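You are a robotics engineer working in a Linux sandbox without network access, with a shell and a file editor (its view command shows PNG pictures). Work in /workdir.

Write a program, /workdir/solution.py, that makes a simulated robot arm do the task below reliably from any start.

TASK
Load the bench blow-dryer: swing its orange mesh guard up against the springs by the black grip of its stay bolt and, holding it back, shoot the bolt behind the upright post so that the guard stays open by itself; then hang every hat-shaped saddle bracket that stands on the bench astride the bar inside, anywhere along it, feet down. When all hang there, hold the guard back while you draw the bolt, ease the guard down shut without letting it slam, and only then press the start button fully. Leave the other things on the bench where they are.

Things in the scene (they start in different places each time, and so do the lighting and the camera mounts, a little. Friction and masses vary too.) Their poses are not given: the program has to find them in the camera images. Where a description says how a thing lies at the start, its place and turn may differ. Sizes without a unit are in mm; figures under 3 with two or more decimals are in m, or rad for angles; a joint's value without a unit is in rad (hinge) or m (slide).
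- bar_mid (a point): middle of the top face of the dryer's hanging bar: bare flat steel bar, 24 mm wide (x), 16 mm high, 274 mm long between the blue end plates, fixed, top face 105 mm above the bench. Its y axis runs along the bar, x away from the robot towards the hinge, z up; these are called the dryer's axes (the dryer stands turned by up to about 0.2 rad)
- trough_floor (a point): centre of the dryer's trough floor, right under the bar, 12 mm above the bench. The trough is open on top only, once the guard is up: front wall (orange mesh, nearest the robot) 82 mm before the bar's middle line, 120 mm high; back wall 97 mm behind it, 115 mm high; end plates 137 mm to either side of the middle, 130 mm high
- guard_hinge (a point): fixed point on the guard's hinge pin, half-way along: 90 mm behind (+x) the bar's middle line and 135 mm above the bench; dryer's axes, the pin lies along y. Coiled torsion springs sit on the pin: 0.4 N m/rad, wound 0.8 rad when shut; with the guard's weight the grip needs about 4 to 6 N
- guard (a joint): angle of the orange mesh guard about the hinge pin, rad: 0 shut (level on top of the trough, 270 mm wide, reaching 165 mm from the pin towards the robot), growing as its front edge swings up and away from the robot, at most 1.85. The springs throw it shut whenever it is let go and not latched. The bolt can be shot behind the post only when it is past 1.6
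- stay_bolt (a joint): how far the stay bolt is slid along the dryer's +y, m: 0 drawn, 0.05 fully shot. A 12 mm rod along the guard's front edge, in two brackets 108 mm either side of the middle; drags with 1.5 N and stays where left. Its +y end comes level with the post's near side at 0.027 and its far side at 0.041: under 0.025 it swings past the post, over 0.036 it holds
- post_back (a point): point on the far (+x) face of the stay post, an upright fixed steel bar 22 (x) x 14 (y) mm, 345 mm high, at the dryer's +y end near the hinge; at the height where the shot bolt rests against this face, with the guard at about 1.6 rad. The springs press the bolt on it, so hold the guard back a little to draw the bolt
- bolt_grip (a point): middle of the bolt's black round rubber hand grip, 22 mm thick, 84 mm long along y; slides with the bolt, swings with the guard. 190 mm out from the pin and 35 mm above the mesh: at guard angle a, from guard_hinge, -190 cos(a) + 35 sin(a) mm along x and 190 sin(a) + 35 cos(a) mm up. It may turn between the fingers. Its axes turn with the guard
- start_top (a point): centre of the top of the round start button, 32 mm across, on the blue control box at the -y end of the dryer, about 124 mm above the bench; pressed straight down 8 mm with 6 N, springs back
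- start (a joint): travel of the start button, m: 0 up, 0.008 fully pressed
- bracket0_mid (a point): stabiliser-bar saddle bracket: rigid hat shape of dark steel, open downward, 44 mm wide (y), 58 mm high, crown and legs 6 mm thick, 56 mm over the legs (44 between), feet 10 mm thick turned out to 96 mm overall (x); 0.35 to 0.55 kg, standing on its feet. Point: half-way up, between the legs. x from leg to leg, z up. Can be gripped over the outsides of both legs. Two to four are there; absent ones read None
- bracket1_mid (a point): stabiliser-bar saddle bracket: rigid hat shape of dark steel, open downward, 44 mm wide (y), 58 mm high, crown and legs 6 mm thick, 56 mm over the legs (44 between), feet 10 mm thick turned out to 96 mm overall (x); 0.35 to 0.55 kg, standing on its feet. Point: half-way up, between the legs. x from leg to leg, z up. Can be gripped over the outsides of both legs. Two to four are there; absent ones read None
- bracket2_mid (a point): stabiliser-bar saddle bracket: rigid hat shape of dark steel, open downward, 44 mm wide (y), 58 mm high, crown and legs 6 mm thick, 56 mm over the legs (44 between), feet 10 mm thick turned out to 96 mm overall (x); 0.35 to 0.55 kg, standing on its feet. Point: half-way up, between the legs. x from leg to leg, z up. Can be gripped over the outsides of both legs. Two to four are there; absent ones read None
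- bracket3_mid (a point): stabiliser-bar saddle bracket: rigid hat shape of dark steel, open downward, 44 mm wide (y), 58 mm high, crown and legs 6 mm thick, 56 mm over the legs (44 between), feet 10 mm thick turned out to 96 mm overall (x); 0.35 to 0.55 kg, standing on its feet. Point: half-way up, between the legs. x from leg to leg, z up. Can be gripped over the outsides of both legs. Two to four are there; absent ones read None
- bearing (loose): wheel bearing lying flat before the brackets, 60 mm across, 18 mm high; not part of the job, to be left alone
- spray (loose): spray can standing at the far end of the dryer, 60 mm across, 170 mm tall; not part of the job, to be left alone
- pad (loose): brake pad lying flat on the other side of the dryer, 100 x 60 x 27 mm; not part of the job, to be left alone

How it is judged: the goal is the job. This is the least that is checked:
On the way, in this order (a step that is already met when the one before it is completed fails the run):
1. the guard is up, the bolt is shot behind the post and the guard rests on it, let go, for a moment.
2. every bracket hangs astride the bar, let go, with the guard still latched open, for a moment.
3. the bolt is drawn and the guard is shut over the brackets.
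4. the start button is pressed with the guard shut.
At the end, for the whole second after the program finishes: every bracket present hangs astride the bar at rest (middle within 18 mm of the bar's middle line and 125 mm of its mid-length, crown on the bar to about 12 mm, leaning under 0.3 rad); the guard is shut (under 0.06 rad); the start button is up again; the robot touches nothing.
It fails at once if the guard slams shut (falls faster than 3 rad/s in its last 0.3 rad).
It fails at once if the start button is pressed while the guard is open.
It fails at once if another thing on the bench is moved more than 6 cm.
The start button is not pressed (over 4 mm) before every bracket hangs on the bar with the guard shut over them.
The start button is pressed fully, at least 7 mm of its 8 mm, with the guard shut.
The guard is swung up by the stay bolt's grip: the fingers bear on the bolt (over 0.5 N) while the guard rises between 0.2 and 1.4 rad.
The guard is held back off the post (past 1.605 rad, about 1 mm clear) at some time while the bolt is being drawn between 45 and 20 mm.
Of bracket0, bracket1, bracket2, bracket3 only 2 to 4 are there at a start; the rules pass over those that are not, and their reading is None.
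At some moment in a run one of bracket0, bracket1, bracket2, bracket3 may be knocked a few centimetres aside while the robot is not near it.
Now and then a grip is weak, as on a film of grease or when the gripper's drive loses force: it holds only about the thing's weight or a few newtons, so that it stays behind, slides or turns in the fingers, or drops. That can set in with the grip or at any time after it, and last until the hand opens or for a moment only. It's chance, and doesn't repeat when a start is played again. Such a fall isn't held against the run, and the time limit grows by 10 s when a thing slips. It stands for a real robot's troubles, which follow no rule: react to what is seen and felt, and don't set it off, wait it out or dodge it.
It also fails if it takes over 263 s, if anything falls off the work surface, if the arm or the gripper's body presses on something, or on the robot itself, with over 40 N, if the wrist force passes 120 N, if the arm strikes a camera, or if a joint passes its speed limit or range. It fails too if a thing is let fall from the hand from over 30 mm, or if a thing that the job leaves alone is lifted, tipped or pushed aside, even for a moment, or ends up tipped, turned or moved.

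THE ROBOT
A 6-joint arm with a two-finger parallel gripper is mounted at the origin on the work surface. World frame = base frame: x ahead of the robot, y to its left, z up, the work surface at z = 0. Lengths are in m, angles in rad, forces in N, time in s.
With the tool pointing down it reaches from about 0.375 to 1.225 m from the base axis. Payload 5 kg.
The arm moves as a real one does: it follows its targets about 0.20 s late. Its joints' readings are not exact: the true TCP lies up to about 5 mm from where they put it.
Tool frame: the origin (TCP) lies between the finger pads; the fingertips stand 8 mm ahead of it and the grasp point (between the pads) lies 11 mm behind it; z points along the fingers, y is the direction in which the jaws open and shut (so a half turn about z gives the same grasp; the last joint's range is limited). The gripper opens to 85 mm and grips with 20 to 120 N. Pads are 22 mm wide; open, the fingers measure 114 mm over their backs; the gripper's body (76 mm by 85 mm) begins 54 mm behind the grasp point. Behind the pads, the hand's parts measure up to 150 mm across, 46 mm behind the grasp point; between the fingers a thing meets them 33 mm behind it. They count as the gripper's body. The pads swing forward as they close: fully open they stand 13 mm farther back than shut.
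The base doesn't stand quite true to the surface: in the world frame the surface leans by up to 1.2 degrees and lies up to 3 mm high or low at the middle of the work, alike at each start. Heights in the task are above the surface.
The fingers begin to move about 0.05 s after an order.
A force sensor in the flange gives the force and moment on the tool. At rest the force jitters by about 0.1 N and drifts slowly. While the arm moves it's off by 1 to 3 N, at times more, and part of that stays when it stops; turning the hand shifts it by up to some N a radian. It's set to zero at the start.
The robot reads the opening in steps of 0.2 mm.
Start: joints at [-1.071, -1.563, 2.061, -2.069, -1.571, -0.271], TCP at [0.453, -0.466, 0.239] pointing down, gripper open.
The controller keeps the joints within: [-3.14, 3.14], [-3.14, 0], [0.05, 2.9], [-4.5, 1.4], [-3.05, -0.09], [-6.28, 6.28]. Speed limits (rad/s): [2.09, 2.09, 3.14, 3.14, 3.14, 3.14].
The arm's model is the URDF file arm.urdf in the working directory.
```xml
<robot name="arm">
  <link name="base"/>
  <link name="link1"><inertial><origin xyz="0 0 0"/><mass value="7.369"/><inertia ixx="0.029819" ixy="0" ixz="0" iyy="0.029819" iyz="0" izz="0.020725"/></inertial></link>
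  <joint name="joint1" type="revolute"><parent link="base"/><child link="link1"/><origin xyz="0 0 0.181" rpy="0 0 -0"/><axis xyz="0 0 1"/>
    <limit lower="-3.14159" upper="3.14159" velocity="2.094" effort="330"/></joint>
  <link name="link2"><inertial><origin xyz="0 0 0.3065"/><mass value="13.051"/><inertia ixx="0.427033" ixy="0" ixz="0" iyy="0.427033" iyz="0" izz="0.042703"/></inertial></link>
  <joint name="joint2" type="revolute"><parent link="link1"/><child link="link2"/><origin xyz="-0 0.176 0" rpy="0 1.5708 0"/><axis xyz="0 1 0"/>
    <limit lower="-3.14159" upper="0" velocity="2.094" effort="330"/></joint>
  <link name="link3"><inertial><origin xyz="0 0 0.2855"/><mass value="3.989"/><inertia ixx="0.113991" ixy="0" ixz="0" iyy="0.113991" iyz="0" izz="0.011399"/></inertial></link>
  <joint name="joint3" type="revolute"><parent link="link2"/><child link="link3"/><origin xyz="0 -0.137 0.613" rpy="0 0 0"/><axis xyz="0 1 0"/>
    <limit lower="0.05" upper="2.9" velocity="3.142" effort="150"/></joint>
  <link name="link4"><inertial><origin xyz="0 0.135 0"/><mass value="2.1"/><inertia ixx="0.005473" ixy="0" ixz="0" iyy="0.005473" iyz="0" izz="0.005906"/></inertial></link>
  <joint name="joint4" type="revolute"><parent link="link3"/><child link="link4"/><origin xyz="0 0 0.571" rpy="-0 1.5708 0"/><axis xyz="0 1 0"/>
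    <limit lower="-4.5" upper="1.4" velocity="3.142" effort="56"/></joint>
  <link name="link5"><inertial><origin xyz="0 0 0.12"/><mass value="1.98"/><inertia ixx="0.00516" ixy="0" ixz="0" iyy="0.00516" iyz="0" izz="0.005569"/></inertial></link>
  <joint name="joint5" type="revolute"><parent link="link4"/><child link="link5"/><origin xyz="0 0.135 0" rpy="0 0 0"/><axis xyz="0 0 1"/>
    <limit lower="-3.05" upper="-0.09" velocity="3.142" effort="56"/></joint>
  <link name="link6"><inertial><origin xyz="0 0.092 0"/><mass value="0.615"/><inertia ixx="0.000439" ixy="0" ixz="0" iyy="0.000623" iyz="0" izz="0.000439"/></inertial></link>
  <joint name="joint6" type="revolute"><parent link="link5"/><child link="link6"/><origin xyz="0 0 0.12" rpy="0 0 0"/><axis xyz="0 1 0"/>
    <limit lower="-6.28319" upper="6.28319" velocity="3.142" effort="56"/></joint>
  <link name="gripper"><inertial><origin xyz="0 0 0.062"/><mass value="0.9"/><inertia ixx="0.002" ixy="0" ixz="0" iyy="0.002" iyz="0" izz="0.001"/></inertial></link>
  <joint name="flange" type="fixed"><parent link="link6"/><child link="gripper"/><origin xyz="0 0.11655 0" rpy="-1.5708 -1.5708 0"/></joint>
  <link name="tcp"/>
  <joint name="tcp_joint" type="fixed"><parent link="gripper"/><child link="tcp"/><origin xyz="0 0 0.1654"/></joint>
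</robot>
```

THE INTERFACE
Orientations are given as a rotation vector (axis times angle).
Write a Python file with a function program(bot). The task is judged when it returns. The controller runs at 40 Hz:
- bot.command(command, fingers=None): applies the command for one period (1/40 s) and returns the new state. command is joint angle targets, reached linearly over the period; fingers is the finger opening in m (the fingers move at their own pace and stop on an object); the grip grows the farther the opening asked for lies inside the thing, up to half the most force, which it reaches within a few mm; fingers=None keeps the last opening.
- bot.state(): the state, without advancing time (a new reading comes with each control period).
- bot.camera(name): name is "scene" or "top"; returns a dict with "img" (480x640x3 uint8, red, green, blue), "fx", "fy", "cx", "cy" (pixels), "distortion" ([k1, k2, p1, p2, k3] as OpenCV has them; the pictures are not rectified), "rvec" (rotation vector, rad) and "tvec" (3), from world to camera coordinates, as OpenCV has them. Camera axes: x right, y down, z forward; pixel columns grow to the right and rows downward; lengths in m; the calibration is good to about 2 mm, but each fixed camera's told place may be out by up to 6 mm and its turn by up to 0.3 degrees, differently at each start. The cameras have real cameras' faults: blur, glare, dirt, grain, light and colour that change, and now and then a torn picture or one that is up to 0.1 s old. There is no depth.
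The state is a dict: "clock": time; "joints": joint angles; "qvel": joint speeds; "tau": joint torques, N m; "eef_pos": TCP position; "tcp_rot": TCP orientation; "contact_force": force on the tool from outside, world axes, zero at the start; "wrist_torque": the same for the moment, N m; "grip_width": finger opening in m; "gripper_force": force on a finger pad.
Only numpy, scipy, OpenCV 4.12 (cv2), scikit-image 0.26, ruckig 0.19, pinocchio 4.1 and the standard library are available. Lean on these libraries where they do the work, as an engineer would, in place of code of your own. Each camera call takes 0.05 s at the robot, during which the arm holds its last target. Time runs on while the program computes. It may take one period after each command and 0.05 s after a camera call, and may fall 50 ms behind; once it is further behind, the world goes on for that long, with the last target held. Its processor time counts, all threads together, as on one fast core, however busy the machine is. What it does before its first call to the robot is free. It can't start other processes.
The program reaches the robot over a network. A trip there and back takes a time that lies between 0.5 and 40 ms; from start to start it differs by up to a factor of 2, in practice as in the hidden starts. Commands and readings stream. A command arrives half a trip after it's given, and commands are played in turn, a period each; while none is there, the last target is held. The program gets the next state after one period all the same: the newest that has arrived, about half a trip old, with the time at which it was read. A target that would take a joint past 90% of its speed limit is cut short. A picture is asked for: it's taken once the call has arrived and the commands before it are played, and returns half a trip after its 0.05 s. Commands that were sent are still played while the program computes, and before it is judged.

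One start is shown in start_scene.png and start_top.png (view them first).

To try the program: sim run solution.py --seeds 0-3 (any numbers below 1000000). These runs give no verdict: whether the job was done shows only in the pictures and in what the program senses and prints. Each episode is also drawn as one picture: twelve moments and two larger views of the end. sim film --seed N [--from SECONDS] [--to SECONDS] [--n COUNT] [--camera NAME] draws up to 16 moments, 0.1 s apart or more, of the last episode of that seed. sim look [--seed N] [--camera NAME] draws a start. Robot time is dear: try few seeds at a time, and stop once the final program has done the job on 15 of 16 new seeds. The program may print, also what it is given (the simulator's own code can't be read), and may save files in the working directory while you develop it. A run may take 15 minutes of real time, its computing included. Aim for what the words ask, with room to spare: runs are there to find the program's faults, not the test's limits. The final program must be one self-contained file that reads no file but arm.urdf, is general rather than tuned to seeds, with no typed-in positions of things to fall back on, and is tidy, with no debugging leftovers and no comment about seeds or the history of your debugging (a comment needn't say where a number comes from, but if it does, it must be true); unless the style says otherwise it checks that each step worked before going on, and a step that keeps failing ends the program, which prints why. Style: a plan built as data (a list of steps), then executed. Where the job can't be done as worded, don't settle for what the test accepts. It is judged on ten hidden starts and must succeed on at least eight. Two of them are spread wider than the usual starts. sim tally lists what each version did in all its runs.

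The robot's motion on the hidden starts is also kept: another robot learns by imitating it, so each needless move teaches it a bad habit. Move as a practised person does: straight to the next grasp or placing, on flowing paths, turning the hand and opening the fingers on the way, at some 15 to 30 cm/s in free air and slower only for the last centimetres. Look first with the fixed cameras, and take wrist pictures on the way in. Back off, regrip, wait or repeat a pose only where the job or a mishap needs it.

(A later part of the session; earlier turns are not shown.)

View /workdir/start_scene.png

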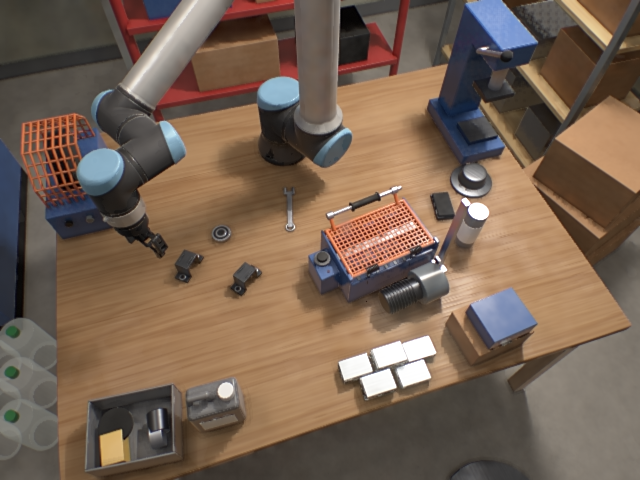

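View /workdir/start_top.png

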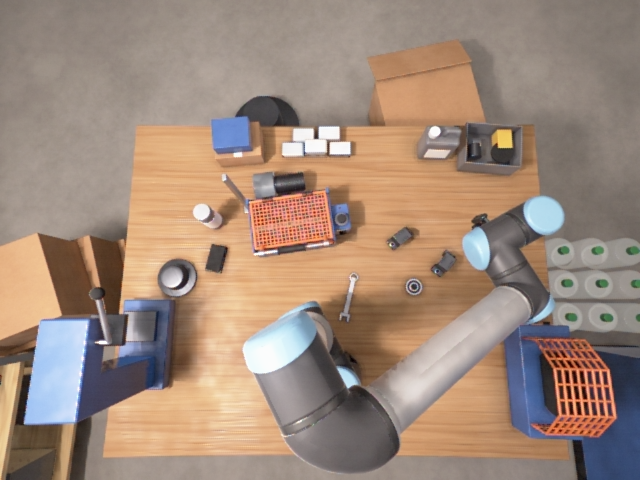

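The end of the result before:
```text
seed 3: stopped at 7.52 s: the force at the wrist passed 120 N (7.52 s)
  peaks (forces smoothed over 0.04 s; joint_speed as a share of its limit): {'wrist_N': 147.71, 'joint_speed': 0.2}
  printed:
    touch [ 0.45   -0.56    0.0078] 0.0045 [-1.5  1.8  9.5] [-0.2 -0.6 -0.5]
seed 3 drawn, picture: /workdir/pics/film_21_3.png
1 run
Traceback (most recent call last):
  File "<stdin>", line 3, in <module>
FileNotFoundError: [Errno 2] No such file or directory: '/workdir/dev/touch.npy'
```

```bash
cd /workdir; python - <<'E'
s=open('dev/touch.py').read()
s=s.replace("mv([*xy,.03])","mv([*xy,.022])").replace(".015/40",".005/40").replace("f0[2]<4","f0[2]<2.5")
s=s.replace("for i in range(12):go(c)","for i in range(12):go(c+[0,0,.001])\n        np.save('/workdir/dev/touch.npy',np.array(log))")
open('dev/touch.py','w').write(s)
E
sim run dev/touch.py --seeds 3; python - <<'E'
import numpy as np
np.set_printoptions(suppress=True,linewidth=150,precision=4)
L=np.load('/workdir/dev/touch.npy');print(L[:30,[0,10,11]].T)
i=np.argmax(L[:,9]>4);print(L[i-5:i+16][:,[0,3,6,9]])
print(L[15:60][:,[0,2,5,7,8,9]])
E
```

```text
seed 3: stopped at 8.88 s: the force at the wrist passed 120 N (8.88 s)
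  peaks (forces smoothed over 0.04 s; joint_speed as a share of its limit): {'wrist_N': 120.9, 'joint_speed': 0.2}
  printed:
    touch [ 0.45   -0.56    0.0079] 0.0067 [-0.8  0.9  3.8] [-0.4 -0.2 -0.3]
seed 3 drawn, picture: /workdir/pics/film_22_3.png
1 run
[[0.0167 0.0417 0.0667 0.0917 0.1167 0.1417 0.1667 0.1917 0.2167 0.2417 0.2667 0.2917 0.3167 0.3417 0.3667 0.3917 0.4167 0.4417 0.4667 0.4917 0.5167
  0.5417 0.5667 0.5917 0.6167 0.6417 0.6667 0.6917 0.7167 0.7417]
 [0.0854 0.0854 0.0854 0.0831 0.0798 0.0765 0.0732 0.0699 0.0663 0.0628 0.059  0.0555 0.0517 0.0479 0.0439 0.0401 0.0361 0.0321 0.0283 0.0243 0.0203
  0.0163 0.0123 0.0085 0.0047 0.0012 0.0002 0.     0.     0.    ]
 [0.     0.     0.     0.     0.     0.     0.     0.     0.     0.     0.     0.     0.     0.     0.     0.     0.     0.     0.     0.     0.
  0.     0.     0.     0.     0.     0.     0.     0.     0.    ]]
[[ 5.1167  0.0072  0.0084  0.1143]
 [ 5.1417  0.0071  0.0082  0.1256]
 [ 5.1667  0.007   0.0081 -0.3801]
 [ 5.1917  0.0069  0.008   0.0349]
 [ 5.2167  0.0067  0.0079  3.4766]
 [ 5.2417  0.0089  0.0078  9.2478]
 [ 5.2667  0.0089  0.0078 13.2349]
 [ 5.2917  0.0089  0.0077 16.9576]
 [ 5.3167  0.0089  0.0078 16.7819]
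 [ 5.3417  0.0089  0.0078  7.4727]
 [ 5.3667  0.0089  0.0079  1.4415]
 [ 5.3917  0.0089  0.008  -0.354 ]
 [ 5.4167  0.0089  0.0081 -0.3079]
 [ 5.4417  0.0089  0.0082  0.0133]
 [ 5.4667  0.0089  0.0084 -0.3089]
 [ 5.4917  0.0089  0.0085 -0.5809]
 [ 5.5167  0.0089  0.0085 -0.2529]]
[[ 0.3917 -0.4663 -0.4665  0.0968  0.0326 -0.0528]
 [ 0.4167 -0.4663 -0.4665 -0.3939  0.69   -0.2802]
 [ 0.4417 -0.4663 -0.4665  0.3679  0.0475 -0.3577]
 [ 0.4667 -0.4663 -0.4665 -0.304  -1.1836 -0.1639]
 [ 0.4917 -0.4663 -0.4664 -0.1336 -1.3198 -0.015 ]
 [ 0.5167 -0.4664 -0.4664 -0.5556 -1.0926 -0.6953]
 [ 0.5417 -0.4671 -0.4663 -0.1843  0.132  -0.3053]
 [ 0.5667 -0.4688 -0.4663 -0.1496  0.0917 -0.3735]
 [ 0.5917 -0.4717 -0.4662 -0.3895  0.2423 -0.7583]
 [ 0.6167 -0.476  -0.4662 -0.3415 -0.3066 -0.179 ]
 [ 0.6417 -0.4816 -0.4663  0.1532  0.3793 -0.3995]
 [ 0.6667 -0.4883 -0.4666  0.1498  1.0184 -0.435 ]
 [ 0.6917 -0.496  -0.4673  0.0779  0.924  -0.2864]
 [ 0.7167 -0.5044 -0.4684 -0.1189  1.8027 -0.8003]
 [ 0.7417 -0.5131 -0.4701  0.0545  1.9602 -0.384 ]
 [ 0.7667 -0.5219 -0.4727 -0.2897  2.1038 -1.2422]
 [ 0.7917 -0.5303 -0.476  -0.7965  2.6852 -1.4401]
 [ 0.8167 -0.538  -0.4802  0.2542  2.9476 -1.1755]
 [ 0.8417 -0.5447 -0.4851 -0.121   3.3936 -1.272 ]
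 [ 0.8667 -0.5503 -0.4908  1.0932  2.6824 -1.1723]
 [ 0.8917 -0.5546 -0.4971 -0.0475  2.8976 -0.9161]
 [ 0.9167 -0.5575 -0.5037 -0.2549  1.9601 -1.017 ]
 [ 0.9417 -0.5592 -0.5106 -0.2958 -0.0558 -0.49  ]
 [ 0.9667 -0.5599 -0.5174 -0.3827  0.254  -0.9581]
 [ 0.9917 -0.56   -0.524   0.4284 -0.5962 -0.7577]
 [ 1.0167 -0.56   -0.5301 -0.0253 -0.3143 -0.6534]
 [ 1.0417 -0.56   -0.5356 -0.2814 -0.7818 -1.3564]
 [ 1.0667 -0.56   -0.5404  0.0515 -1.2095 -1.0123]
 [ 1.0917 -0.56   -0.5444  0.4844 -1.7771 -0.9896]
 [ 1.1167 -0.56   -0.5477  0.909  -0.9736 -1.2365]
 [ 1.1417 -0.56   -0.5504  0.2094 -0.978  -0.8228]
 [ 1.1667 -0.56   -0.5525  0.1431 -0.1223 -0.5325]
 [ 1.1917 -0.56   -0.5542 -0.3411 -0.8942 -0.2195]
 [ 1.2167 -0.56   -0.5555 -0.6085 -0.8342  0.0128]
 [ 1.2417 -0.56   -0.5566  0.0139 -0.2356  1.2035]
 [ 1.2667 -0.56   -0.5574 -0.0458  0.111   1.0776]
 [ 1.2917 -0.56   -0.5581 -0.1168 -0.2382  0.8339]
 [ 1.3167 -0.56   -0.5586 -0.1939 -0.0675  1.3455]
 [ 1.3417 -0.56   -0.5591  0.282  -0.3952  2.1946]
 [ 1.3667 -0.56   -0.5594 -0.549  -0.7051  2.7453]
 [ 1.3917 -0.56   -0.5597 -0.3649 -0.2522  2.2937]
 [ 1.4167 -0.56   -0.5599  0.4903 -0.1154  1.428 ]
 [ 1.4417 -0.56   -0.5601  0.763  -0.2061  2.11  ]
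 [ 1.4667 -0.56   -0.5603  0.4822 -0.4487  1.2934]
 [ 1.4917 -0.56   -0.5605  0.1507 -0.0921  0.2145]]
```

View /workdir/pics/film_22_3.png

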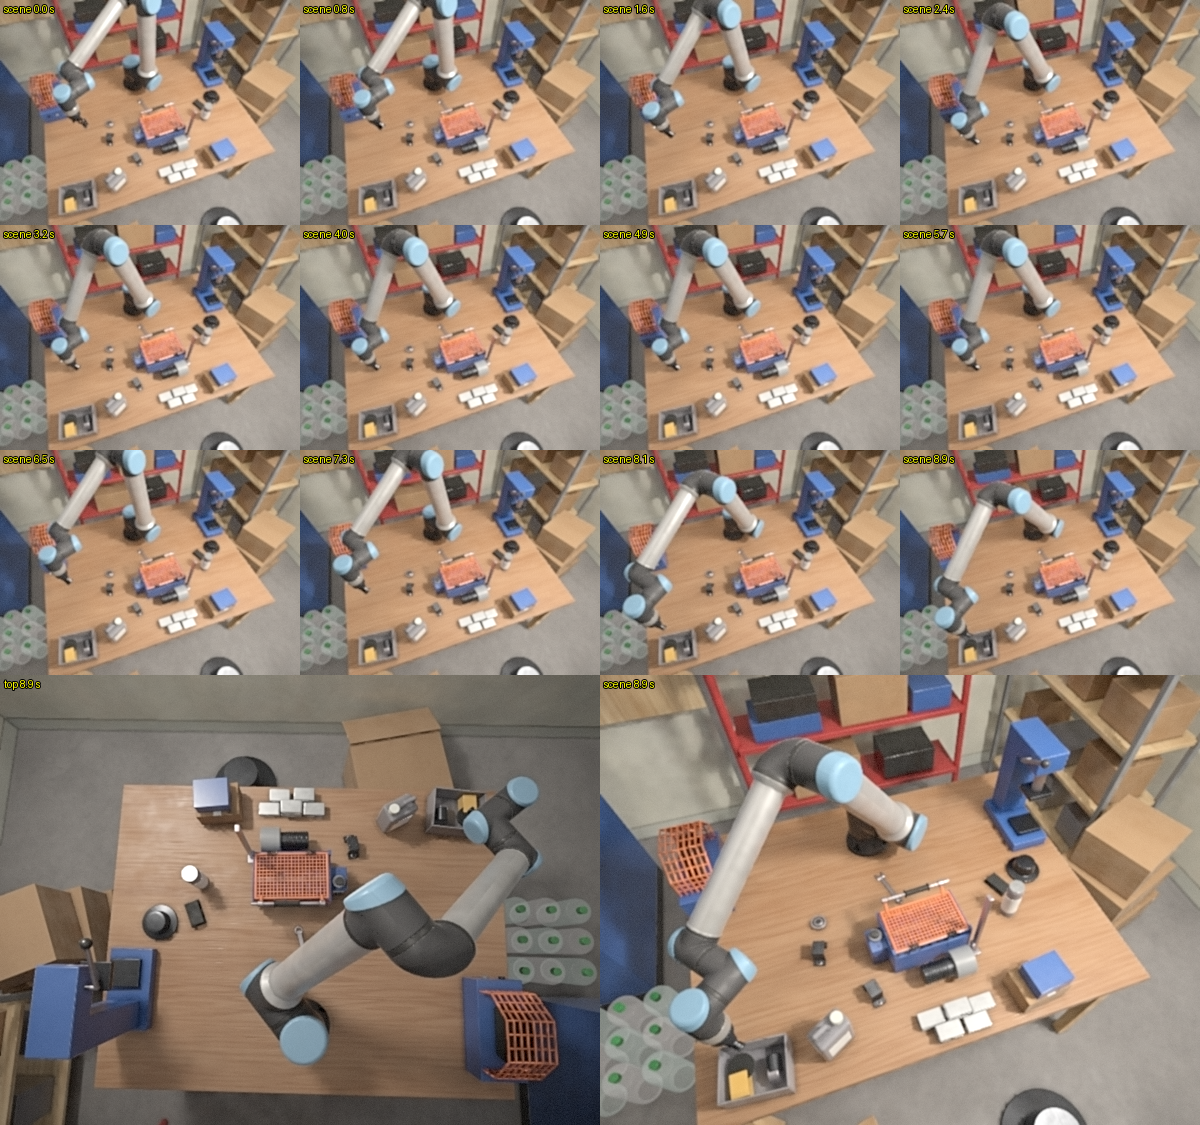

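```bash
cd /workdir; python - <<'E'
import sys;sys.path.insert(0,'dev')
from lib import *
o=[]
for s in (3,19,17):
    c=load(s,'top');im=c['img'].astype(np.uint8)[...,::-1].copy()
    for p in [(.45,-.5),(.62,-.45),(.68,.36),(.32,.25)]:
        cv2.circle(im,tuple(proj(c,np.array([*p,0])).astype(int)),12,(0,255,0),1)
    o.append(im[100:380,100:600])
cv2.imwrite('dev/z.png',np.hstack(o))
E
```

View /workdir/dev/z.png

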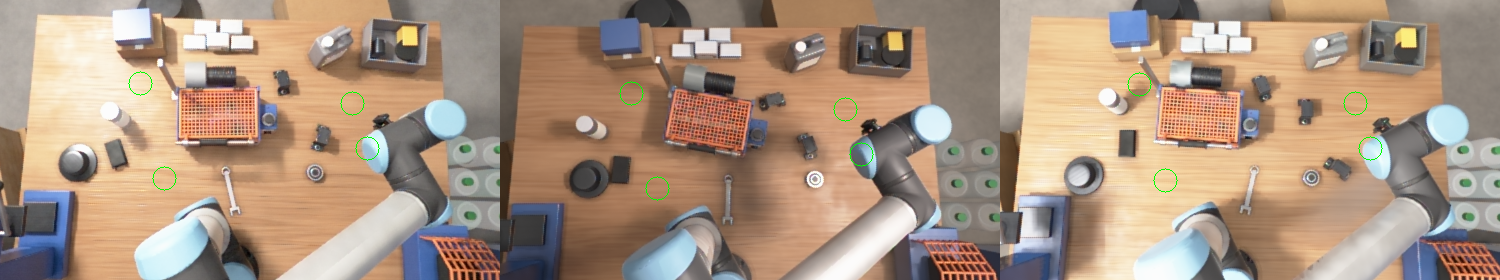

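```bash
cd /workdir; sed -i 's/\[(.45,-.56),(.75,-.62),(.76,.3),(.3,.3)\]/[(.42,-.48),(.63,-.45),(.68,.42),(.33,.24)]/' dev/touch.py; sim run dev/touch.py --seeds 3,19
```

```text
seed 3: stopped at 20.57 s: the arm or the gripper's body pressed on something with over 40 N (arm forearm on stay_post_c0) (20.57 s)
  peaks (forces smoothed over 0.04 s; joint_speed as a share of its limit): {'wrist_N': 23.26, 'joint_speed': 0.26}
  printed:
    touch [ 0.42   -0.48    0.0077] 0.0066 [-1.6  2.8  7.5] [-0.4 -0.2 -0.3]
    touch [ 0.63   -0.45    0.0073] 0.0061 [-1.5  1.2  5.8] [-0.4  0.  -0.6]
seed 19: ran (35.84 s)
  peaks (forces smoothed over 0.04 s; joint_speed as a share of its limit): {'wrist_N': 45.57, 'joint_speed': 0.34}
  printed:
    touch [ 0.42   -0.48    0.0078] 0.0066 [-0.6  1.1  6.1] [-0.3  0.8 -0.7]
    touch [ 0.63   -0.45    0.0073] 0.0061 [-0.3  0.1  3.9] [-0.3  0.3 -0.6]
    touch [0.68   0.42   0.0088] 0.0076 [-3.2 -1.8  6.1] [ 0.3  0.8 -0.4]
    touch [0.33   0.24   0.0088] 0.0076 [-2.9 -0.5  9.1] [ 0.2 -0.1  0. ]
seed 3 drawn, picture: /workdir/pics/film_24_3.png
seed 19 drawn, picture: /workdir/pics/film_24_19.png
2 run
```

```bash
cd /workdir; cat > dev/vision.py <<'E'
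import itertools
from dataclasses import dataclass

import cv2
import numpy as np

cv2.setNumThreads(1)


def rot_z(yaw):
    c, s = np.cos(yaw), np.sin(yaw)
    return np.array([[c, -s, 0], [s, c, 0], [0, 0, 1.0]])


@dataclass
class Place:
    """Where a thing stands on the bench."""
    x: float
    y: float
    yaw: float

    def world(self, local):
        return np.asarray(local) @ rot_z(self.yaw).T + (self.x, self.y, 0)

    def local(self, world):
        return (np.asarray(world) - (self.x, self.y, 0)) @ rot_z(self.yaw)


def box(xs, ys, zs):
    """Corners of a box given in mm."""
    return np.array(list(itertools.product(xs, ys, zs))) / 1000


def disc(x, y, z, radius):
    t = np.linspace(0, 2 * np.pi, 12, endpoint=False)
    return np.c_[x + radius * np.cos(t), y + radius * np.sin(t), np.full(12, z)] / 1000


WOOD, ORANGE, BLUE, HOLE = (205, 160, 115), (245, 150, 95), (100, 120, 185), (120, 65, 55)
BLACK, GREY, STEEL = (65, 65, 62), (120, 120, 118), (205, 205, 205)
MESH_TOP = 0.137
DRYER_LOOK = [
    (box((-84, 99), (-145, 145), (0, 125)), BLUE),
    (box((-85, -82), (-137, 137), (0, 120)), ORANGE),
    (box((-40, 45), (-205, -145), (0, 108)), BLUE),
    (disc(-12, -175, 114, 23), STEEL),
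    (disc(-12, -175, 124, 16), GREY),
    (box((-79, 94), (-135, 135), (137,)), ORANGE),
    *[(box((x - 3.5, x + 3.5), (y - 3.5, y + 3.5), (137,)), HOLE)
      for x in 7.5 + 13.15 * np.arange(-5, 6) for y in 13 * np.arange(-9.5, 10)],
    (box((83, 99), (-85, -52), (140,)), BLACK),
    (box((83, 99), (52, 85), (140,)), BLACK),
    (box((-106, -94), (-116, 135), (170,)), STEEL),
    (box((-111, -89), (-42, 42), (164, 176)), BLACK),
]
BRACKET_SHAPE = [(box((-48, 48), (-22, 22), (0, 10)), 1), (box((-28, 28), (-22, 22), (52, 58)), 1),
                 (box((-28, -22), (-22, 22), (0, 58)), 1), (box((22, 28), (-22, 22), (0, 58)), 1)]


class View:
    def __init__(self, shots, shift=(0, 0)):
        shot = shots[0]
        self.img = np.median([s["img"] for s in shots], axis=0).astype(np.float32) if len(shots) > 1 else shot["img"].astype(np.float32)
        self.shot = shot
        self.rot = cv2.Rodrigues(np.asarray(shot["rvec"], float))[0]
        self.eye = -self.rot.T @ shot["tvec"] + (*shift, 0)

    def plan(self, centre, half, z, res):
        """The picture laid on the level plane z; rows run along x, columns along y."""
        xs, ys = (np.arange(-round(h / res), round(h / res) + 1) * res for h in half)
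        grid = np.stack(np.broadcast_arrays(centre[0] + xs[:, None], centre[1] + ys, z), -1)
        cam = ((grid - self.eye) @ self.rot.T).astype(np.float32)
        u, v = cam[..., 0] / cam[..., 2], cam[..., 1] / cam[..., 2]
        r2, s = u * u + v * v, self.shot
        k1, k2, _, _, k3 = s["distortion"]
        gain = 1 + r2 * (k1 + r2 * (k2 + r2 * k3))
        col, row = s["fx"] * u * gain + s["cx"], s["fy"] * v * gain + s["cy"]
        return cv2.remap(self.img, col.astype(np.float32), row.astype(np.float32), cv2.INTER_LINEAR, borderMode=cv2.BORDER_REPLICATE)

    def draw(self, solids, place, half, z, res, background):
        fine = 3
        n = [round(h / res) for h in half]
        canvas = np.empty(((2 * n[0] + 1) * fine, (2 * n[1] + 1) * fine, np.size(background)), np.uint8)
        canvas[:] = background
        pts = place.world(np.vstack([corners for corners, _ in solids])) - self.eye
        flat = self.eye[:2] + pts[:, :2] * (z - self.eye[2]) / pts[:, 2:]
        px = (((flat - (place.x, place.y)) / res + n) * fine + (fine - 1) / 2)[:, ::-1]
        px = np.round(px * 16).astype(np.int32)
        start = 0
        for corners, colour in solids:
            cv2.fillConvexPoly(canvas, cv2.convexHull(px[start:start + len(corners)]), colour, cv2.LINE_8, 4)
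            start += len(corners)
        return cv2.resize(canvas.astype(np.float32), None, fx=1 / fine, fy=1 / fine, interpolation=cv2.INTER_AREA)


def dryer_features(rgb, res):
    light, red, yellow = cv2.split(cv2.cvtColor(rgb / 255, cv2.COLOR_RGB2Lab))
    detail = light - cv2.GaussianBlur(light, (0, 0), 0.006 / res)
    detail /= np.sqrt(cv2.GaussianBlur(detail ** 2, (0, 0), 0.015 / res)) + 1
    return detail, red, yellow


def match_dryer(view, centre, reach, yaws, res):
    half = (0.15, 0.23)
    seen = dryer_features(view.plan(centre, np.add(half, reach), MESH_TOP, res), res)
    best = (-1, None)
    for yaw in yaws:
        drawn = view.draw(DRYER_LOOK, Place(*centre, yaw), half, MESH_TOP, res, WOOD)
        model = dryer_features(cv2.GaussianBlur(drawn, (0, 0), 0.002 / res), res)
        score = sum(w * cv2.matchTemplate(a, b, cv2.TM_CCOEFF_NORMED) for w, a, b in zip((.5, .25, .25), seen, model))
        if score.max() > best[0]:
            cell = np.array(np.unravel_index(score.argmax(), score.shape))
            best = (float(score.max()), Place(*(centre + (cell - (np.array(score.shape) - 1) / 2) * res), yaw))
    return best


def locate_dryer(view):
    _, p = match_dryer(view, (0.55, 0.1), (0.24, 0.36), np.arange(-0.4, 0.41, 0.05), 0.003)
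    return match_dryer(view, (p.x, p.y), (0.0225, 0.0225), p.yaw + np.arange(-4, 5) * 0.01, 0.0015)
E
cat > dev/a2.py <<'E'
import sys,time,pickle;sys.path.insert(0,'dev')
from vision import *
P={};V={}
for s in range(20):
    d=pickle.load(open(f'dev/data/s{s}.pkl','rb'));t=time.process_time();o=[]
    for c in('top','scene'):
        v=View(d[c][:3]);sc,p=locate_dryer(v);P[s,c]=p;V[s,c]=v;o.append([sc,p.x,p.y,p.yaw])
    print(s,np.round(o,3).ravel(),(np.subtract(*o)[1:]*1000).round(1),round(time.process_time()-t,2))
pickle.dump(P,open('dev/poses.pkl','wb'))
from lib import *
rows=[]
for z in (.124,.137,.17):
  r=[]
  for cam in('top','scene'):
    m=np.mean([ortho(load(s,cam),(P[s,cam].x,P[s,cam].y,P[s,cam].yaw),z,(-.13,.12),(-.23,.2),.0005) for s in range(20)],0).clip(0,255).astype(np.uint8)[...,::-1].copy()
    f=lambda x,y:(int((y+230)*2),int((x+130)*2))
    if z==.124: cv2.circle(m,f(-12,-175),32,(0,255,0))
    if z==.137: cv2.rectangle(m,f(-79,-135),f(94,135),(0,255,0))
    if z==.17: cv2.rectangle(m,f(-111,-42),f(-89,42),(0,255,0))
    r.append(m)
  rows.append(np.hstack(r))
cv2.imwrite('dev/z.png',np.vstack(rows))
E
python dev/a2.py
```

View /workdir/dev/z.png

```text
0 [ 0.656  0.541  0.026 -0.2    0.679  0.53   0.028 -0.19 ] [ 10.5  -1.5 -10. ] 1.06
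1 [0.651 0.481 0.262 0.18  0.596 0.492 0.253 0.18 ] [-10.5   9.    0. ] 0.92
2 [ 0.613  0.48   0.22  -0.16   0.692  0.474  0.224 -0.16 ] [ 6.  -4.5  0. ] 0.93
3 [0.677 0.54  0.055 0.03  0.722 0.543 0.057 0.04 ] [ -3.   -1.5 -10. ] 0.92
4 [ 0.62   0.505  0.214 -0.17   0.648  0.505  0.217 -0.16 ] [  0.  -3. -10.] 0.93
5 [ 0.652  0.519  0.213 -0.09   0.601  0.52   0.21  -0.08 ] [ -1.5   3.  -10. ] 0.73
6 [ 0.635  0.53   0.126 -0.05   0.655  0.537  0.127 -0.04 ] [ -6.   -1.5 -10. ] 0.63
7 [ 0.617  0.55   0.142 -0.11   0.728  0.552  0.147 -0.11 ] [-1.5 -4.5  0. ] 0.66
8 [0.66  0.487 0.243 0.11  0.671 0.498 0.24  0.12 ] [-10.5   3.  -10. ] 1.01
9 [0.455 0.52  0.157 0.11  0.641 0.512 0.16  0.12 ] [  7.5  -3.  -10. ] 0.88
10 [ 0.627  0.516  0.112 -0.14   0.607  0.522  0.118 -0.14 ] [-6. -6.  0.] 0.9
11 [ 0.546  0.483  0.19  -0.19   0.696  0.487  0.186 -0.19 ] [-4.5  4.5  0. ] 0.69
12 [ 0.624  0.499  0.234 -0.13   0.702  0.508  0.226 -0.13 ] [-9.   7.5  0. ] 0.72
13 [ 0.653  0.541  0.072 -0.1    0.709  0.538  0.067 -0.09 ] [  3.    4.5 -10. ] 0.68
14 [0.657 0.535 0.067 0.15  0.728 0.538 0.066 0.15 ] [-3.   1.5  0. ] 0.82
15 [ 0.657  0.483  0.208 -0.18   0.745  0.487  0.207 -0.18 ] [-4.5  1.5  0. ] 0.65
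16 [ 0.642  0.503  0.116 -0.06   0.717  0.513  0.127 -0.06 ] [ -9.  -10.5   0. ] 0.65
17 [ 0.644  0.536  0.122 -0.05   0.583  0.55   0.115 -0.05 ] [-13.5   7.5   0. ] 0.79
18 [ 0.561  0.496  0.16  -0.17   0.636  0.505  0.16  -0.16 ] [ -9.   0. -10.] 0.59
19 [ 0.685  0.547  0.062 -0.17   0.755  0.541  0.058 -0.17 ] [6.  4.5 0. ] 0.63
```

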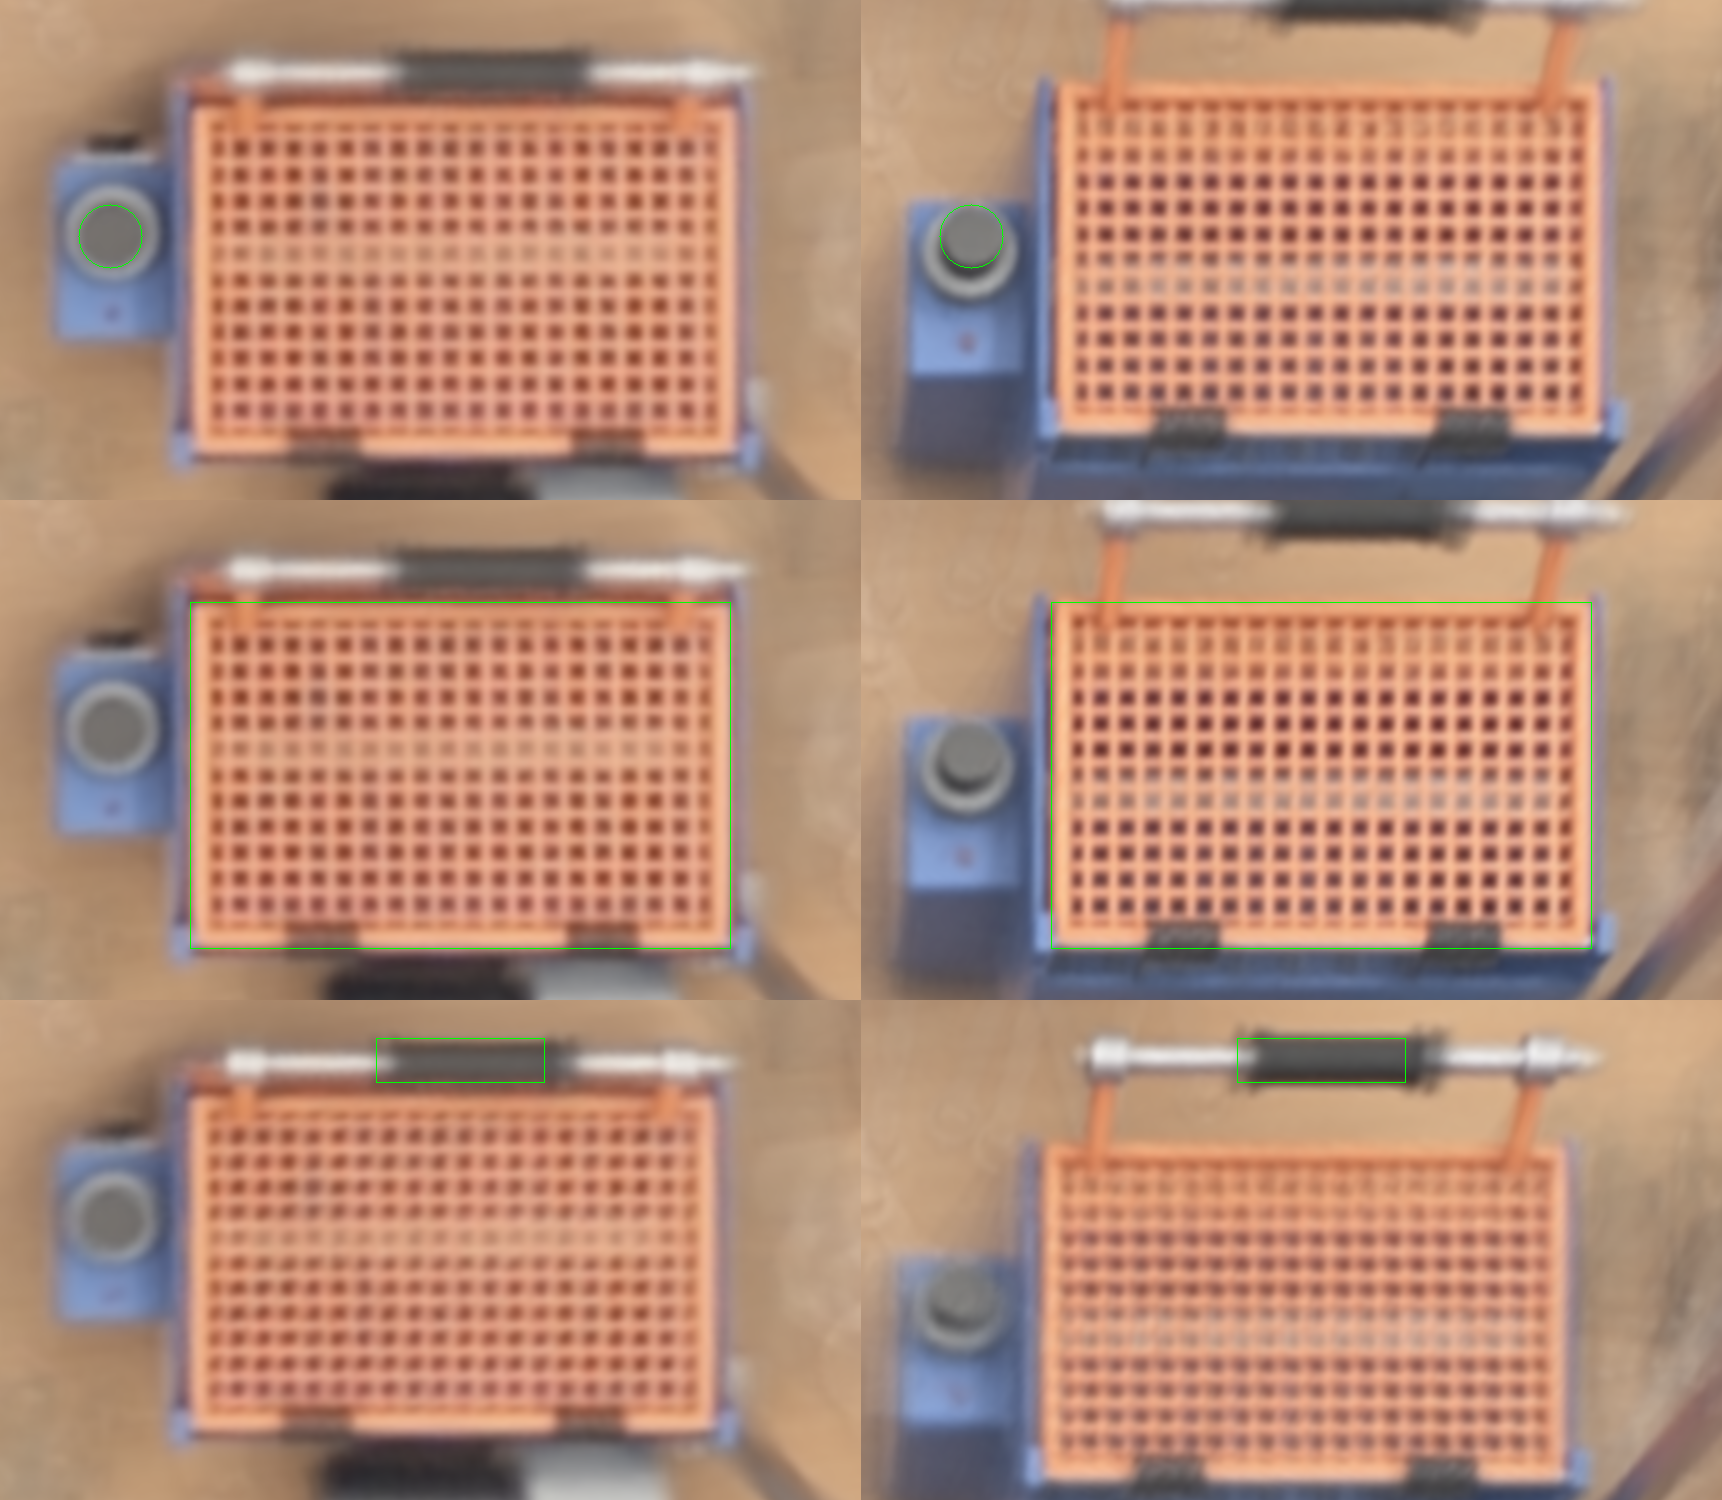

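```bash
cd /workdir; sed -i 's/(box((-111, -89), (-42, 42), (164, 176)), BLACK)/(box((-111, -89), (-34, 54), (164, 176)), BLACK)/' dev/vision.py
cat > dev/a3.py <<'E'
import sys,time,pickle;sys.path.insert(0,'dev')
from vision import *
def notwood(rgb,res):
    rgb=cv2.GaussianBlur(rgb,(0,0),.002/res)
    small=cv2.resize(rgb,None,fx=.25,fy=.25,interpolation=cv2.INTER_AREA).clip(0,255).astype(np.uint8)
    bg=cv2.resize(cv2.medianBlur(small,int(.17/res/4)|1),rgb.shape[1::-1]).astype(np.float32)
    w=lambda c:(c[...,0]-c[...,2])/(c[...,0]+c[...,2]+20)
    return np.clip(1-w(rgb)/np.maximum(w(bg),.04),0,1)
for c in('top','scene'):
  ims=[]
  for s in range(20):
    d=pickle.load(open(f'dev/data/s{s}.pkl','rb'))
    v=View(d[c][:1]);o=v.plan((.6,-.25),(.3,.38),.03,.002)
    ims.append((notwood(o,.002)*255).astype(np.uint8))
  cv2.imwrite(f'dev/m_{c}.png',np.vstack([np.hstack(ims[i:i+5]) for i in range(0,20,5)]))
E
python dev/a3.py
```

View /workdir/dev/m_top.png

View /workdir/dev/m_scene.png

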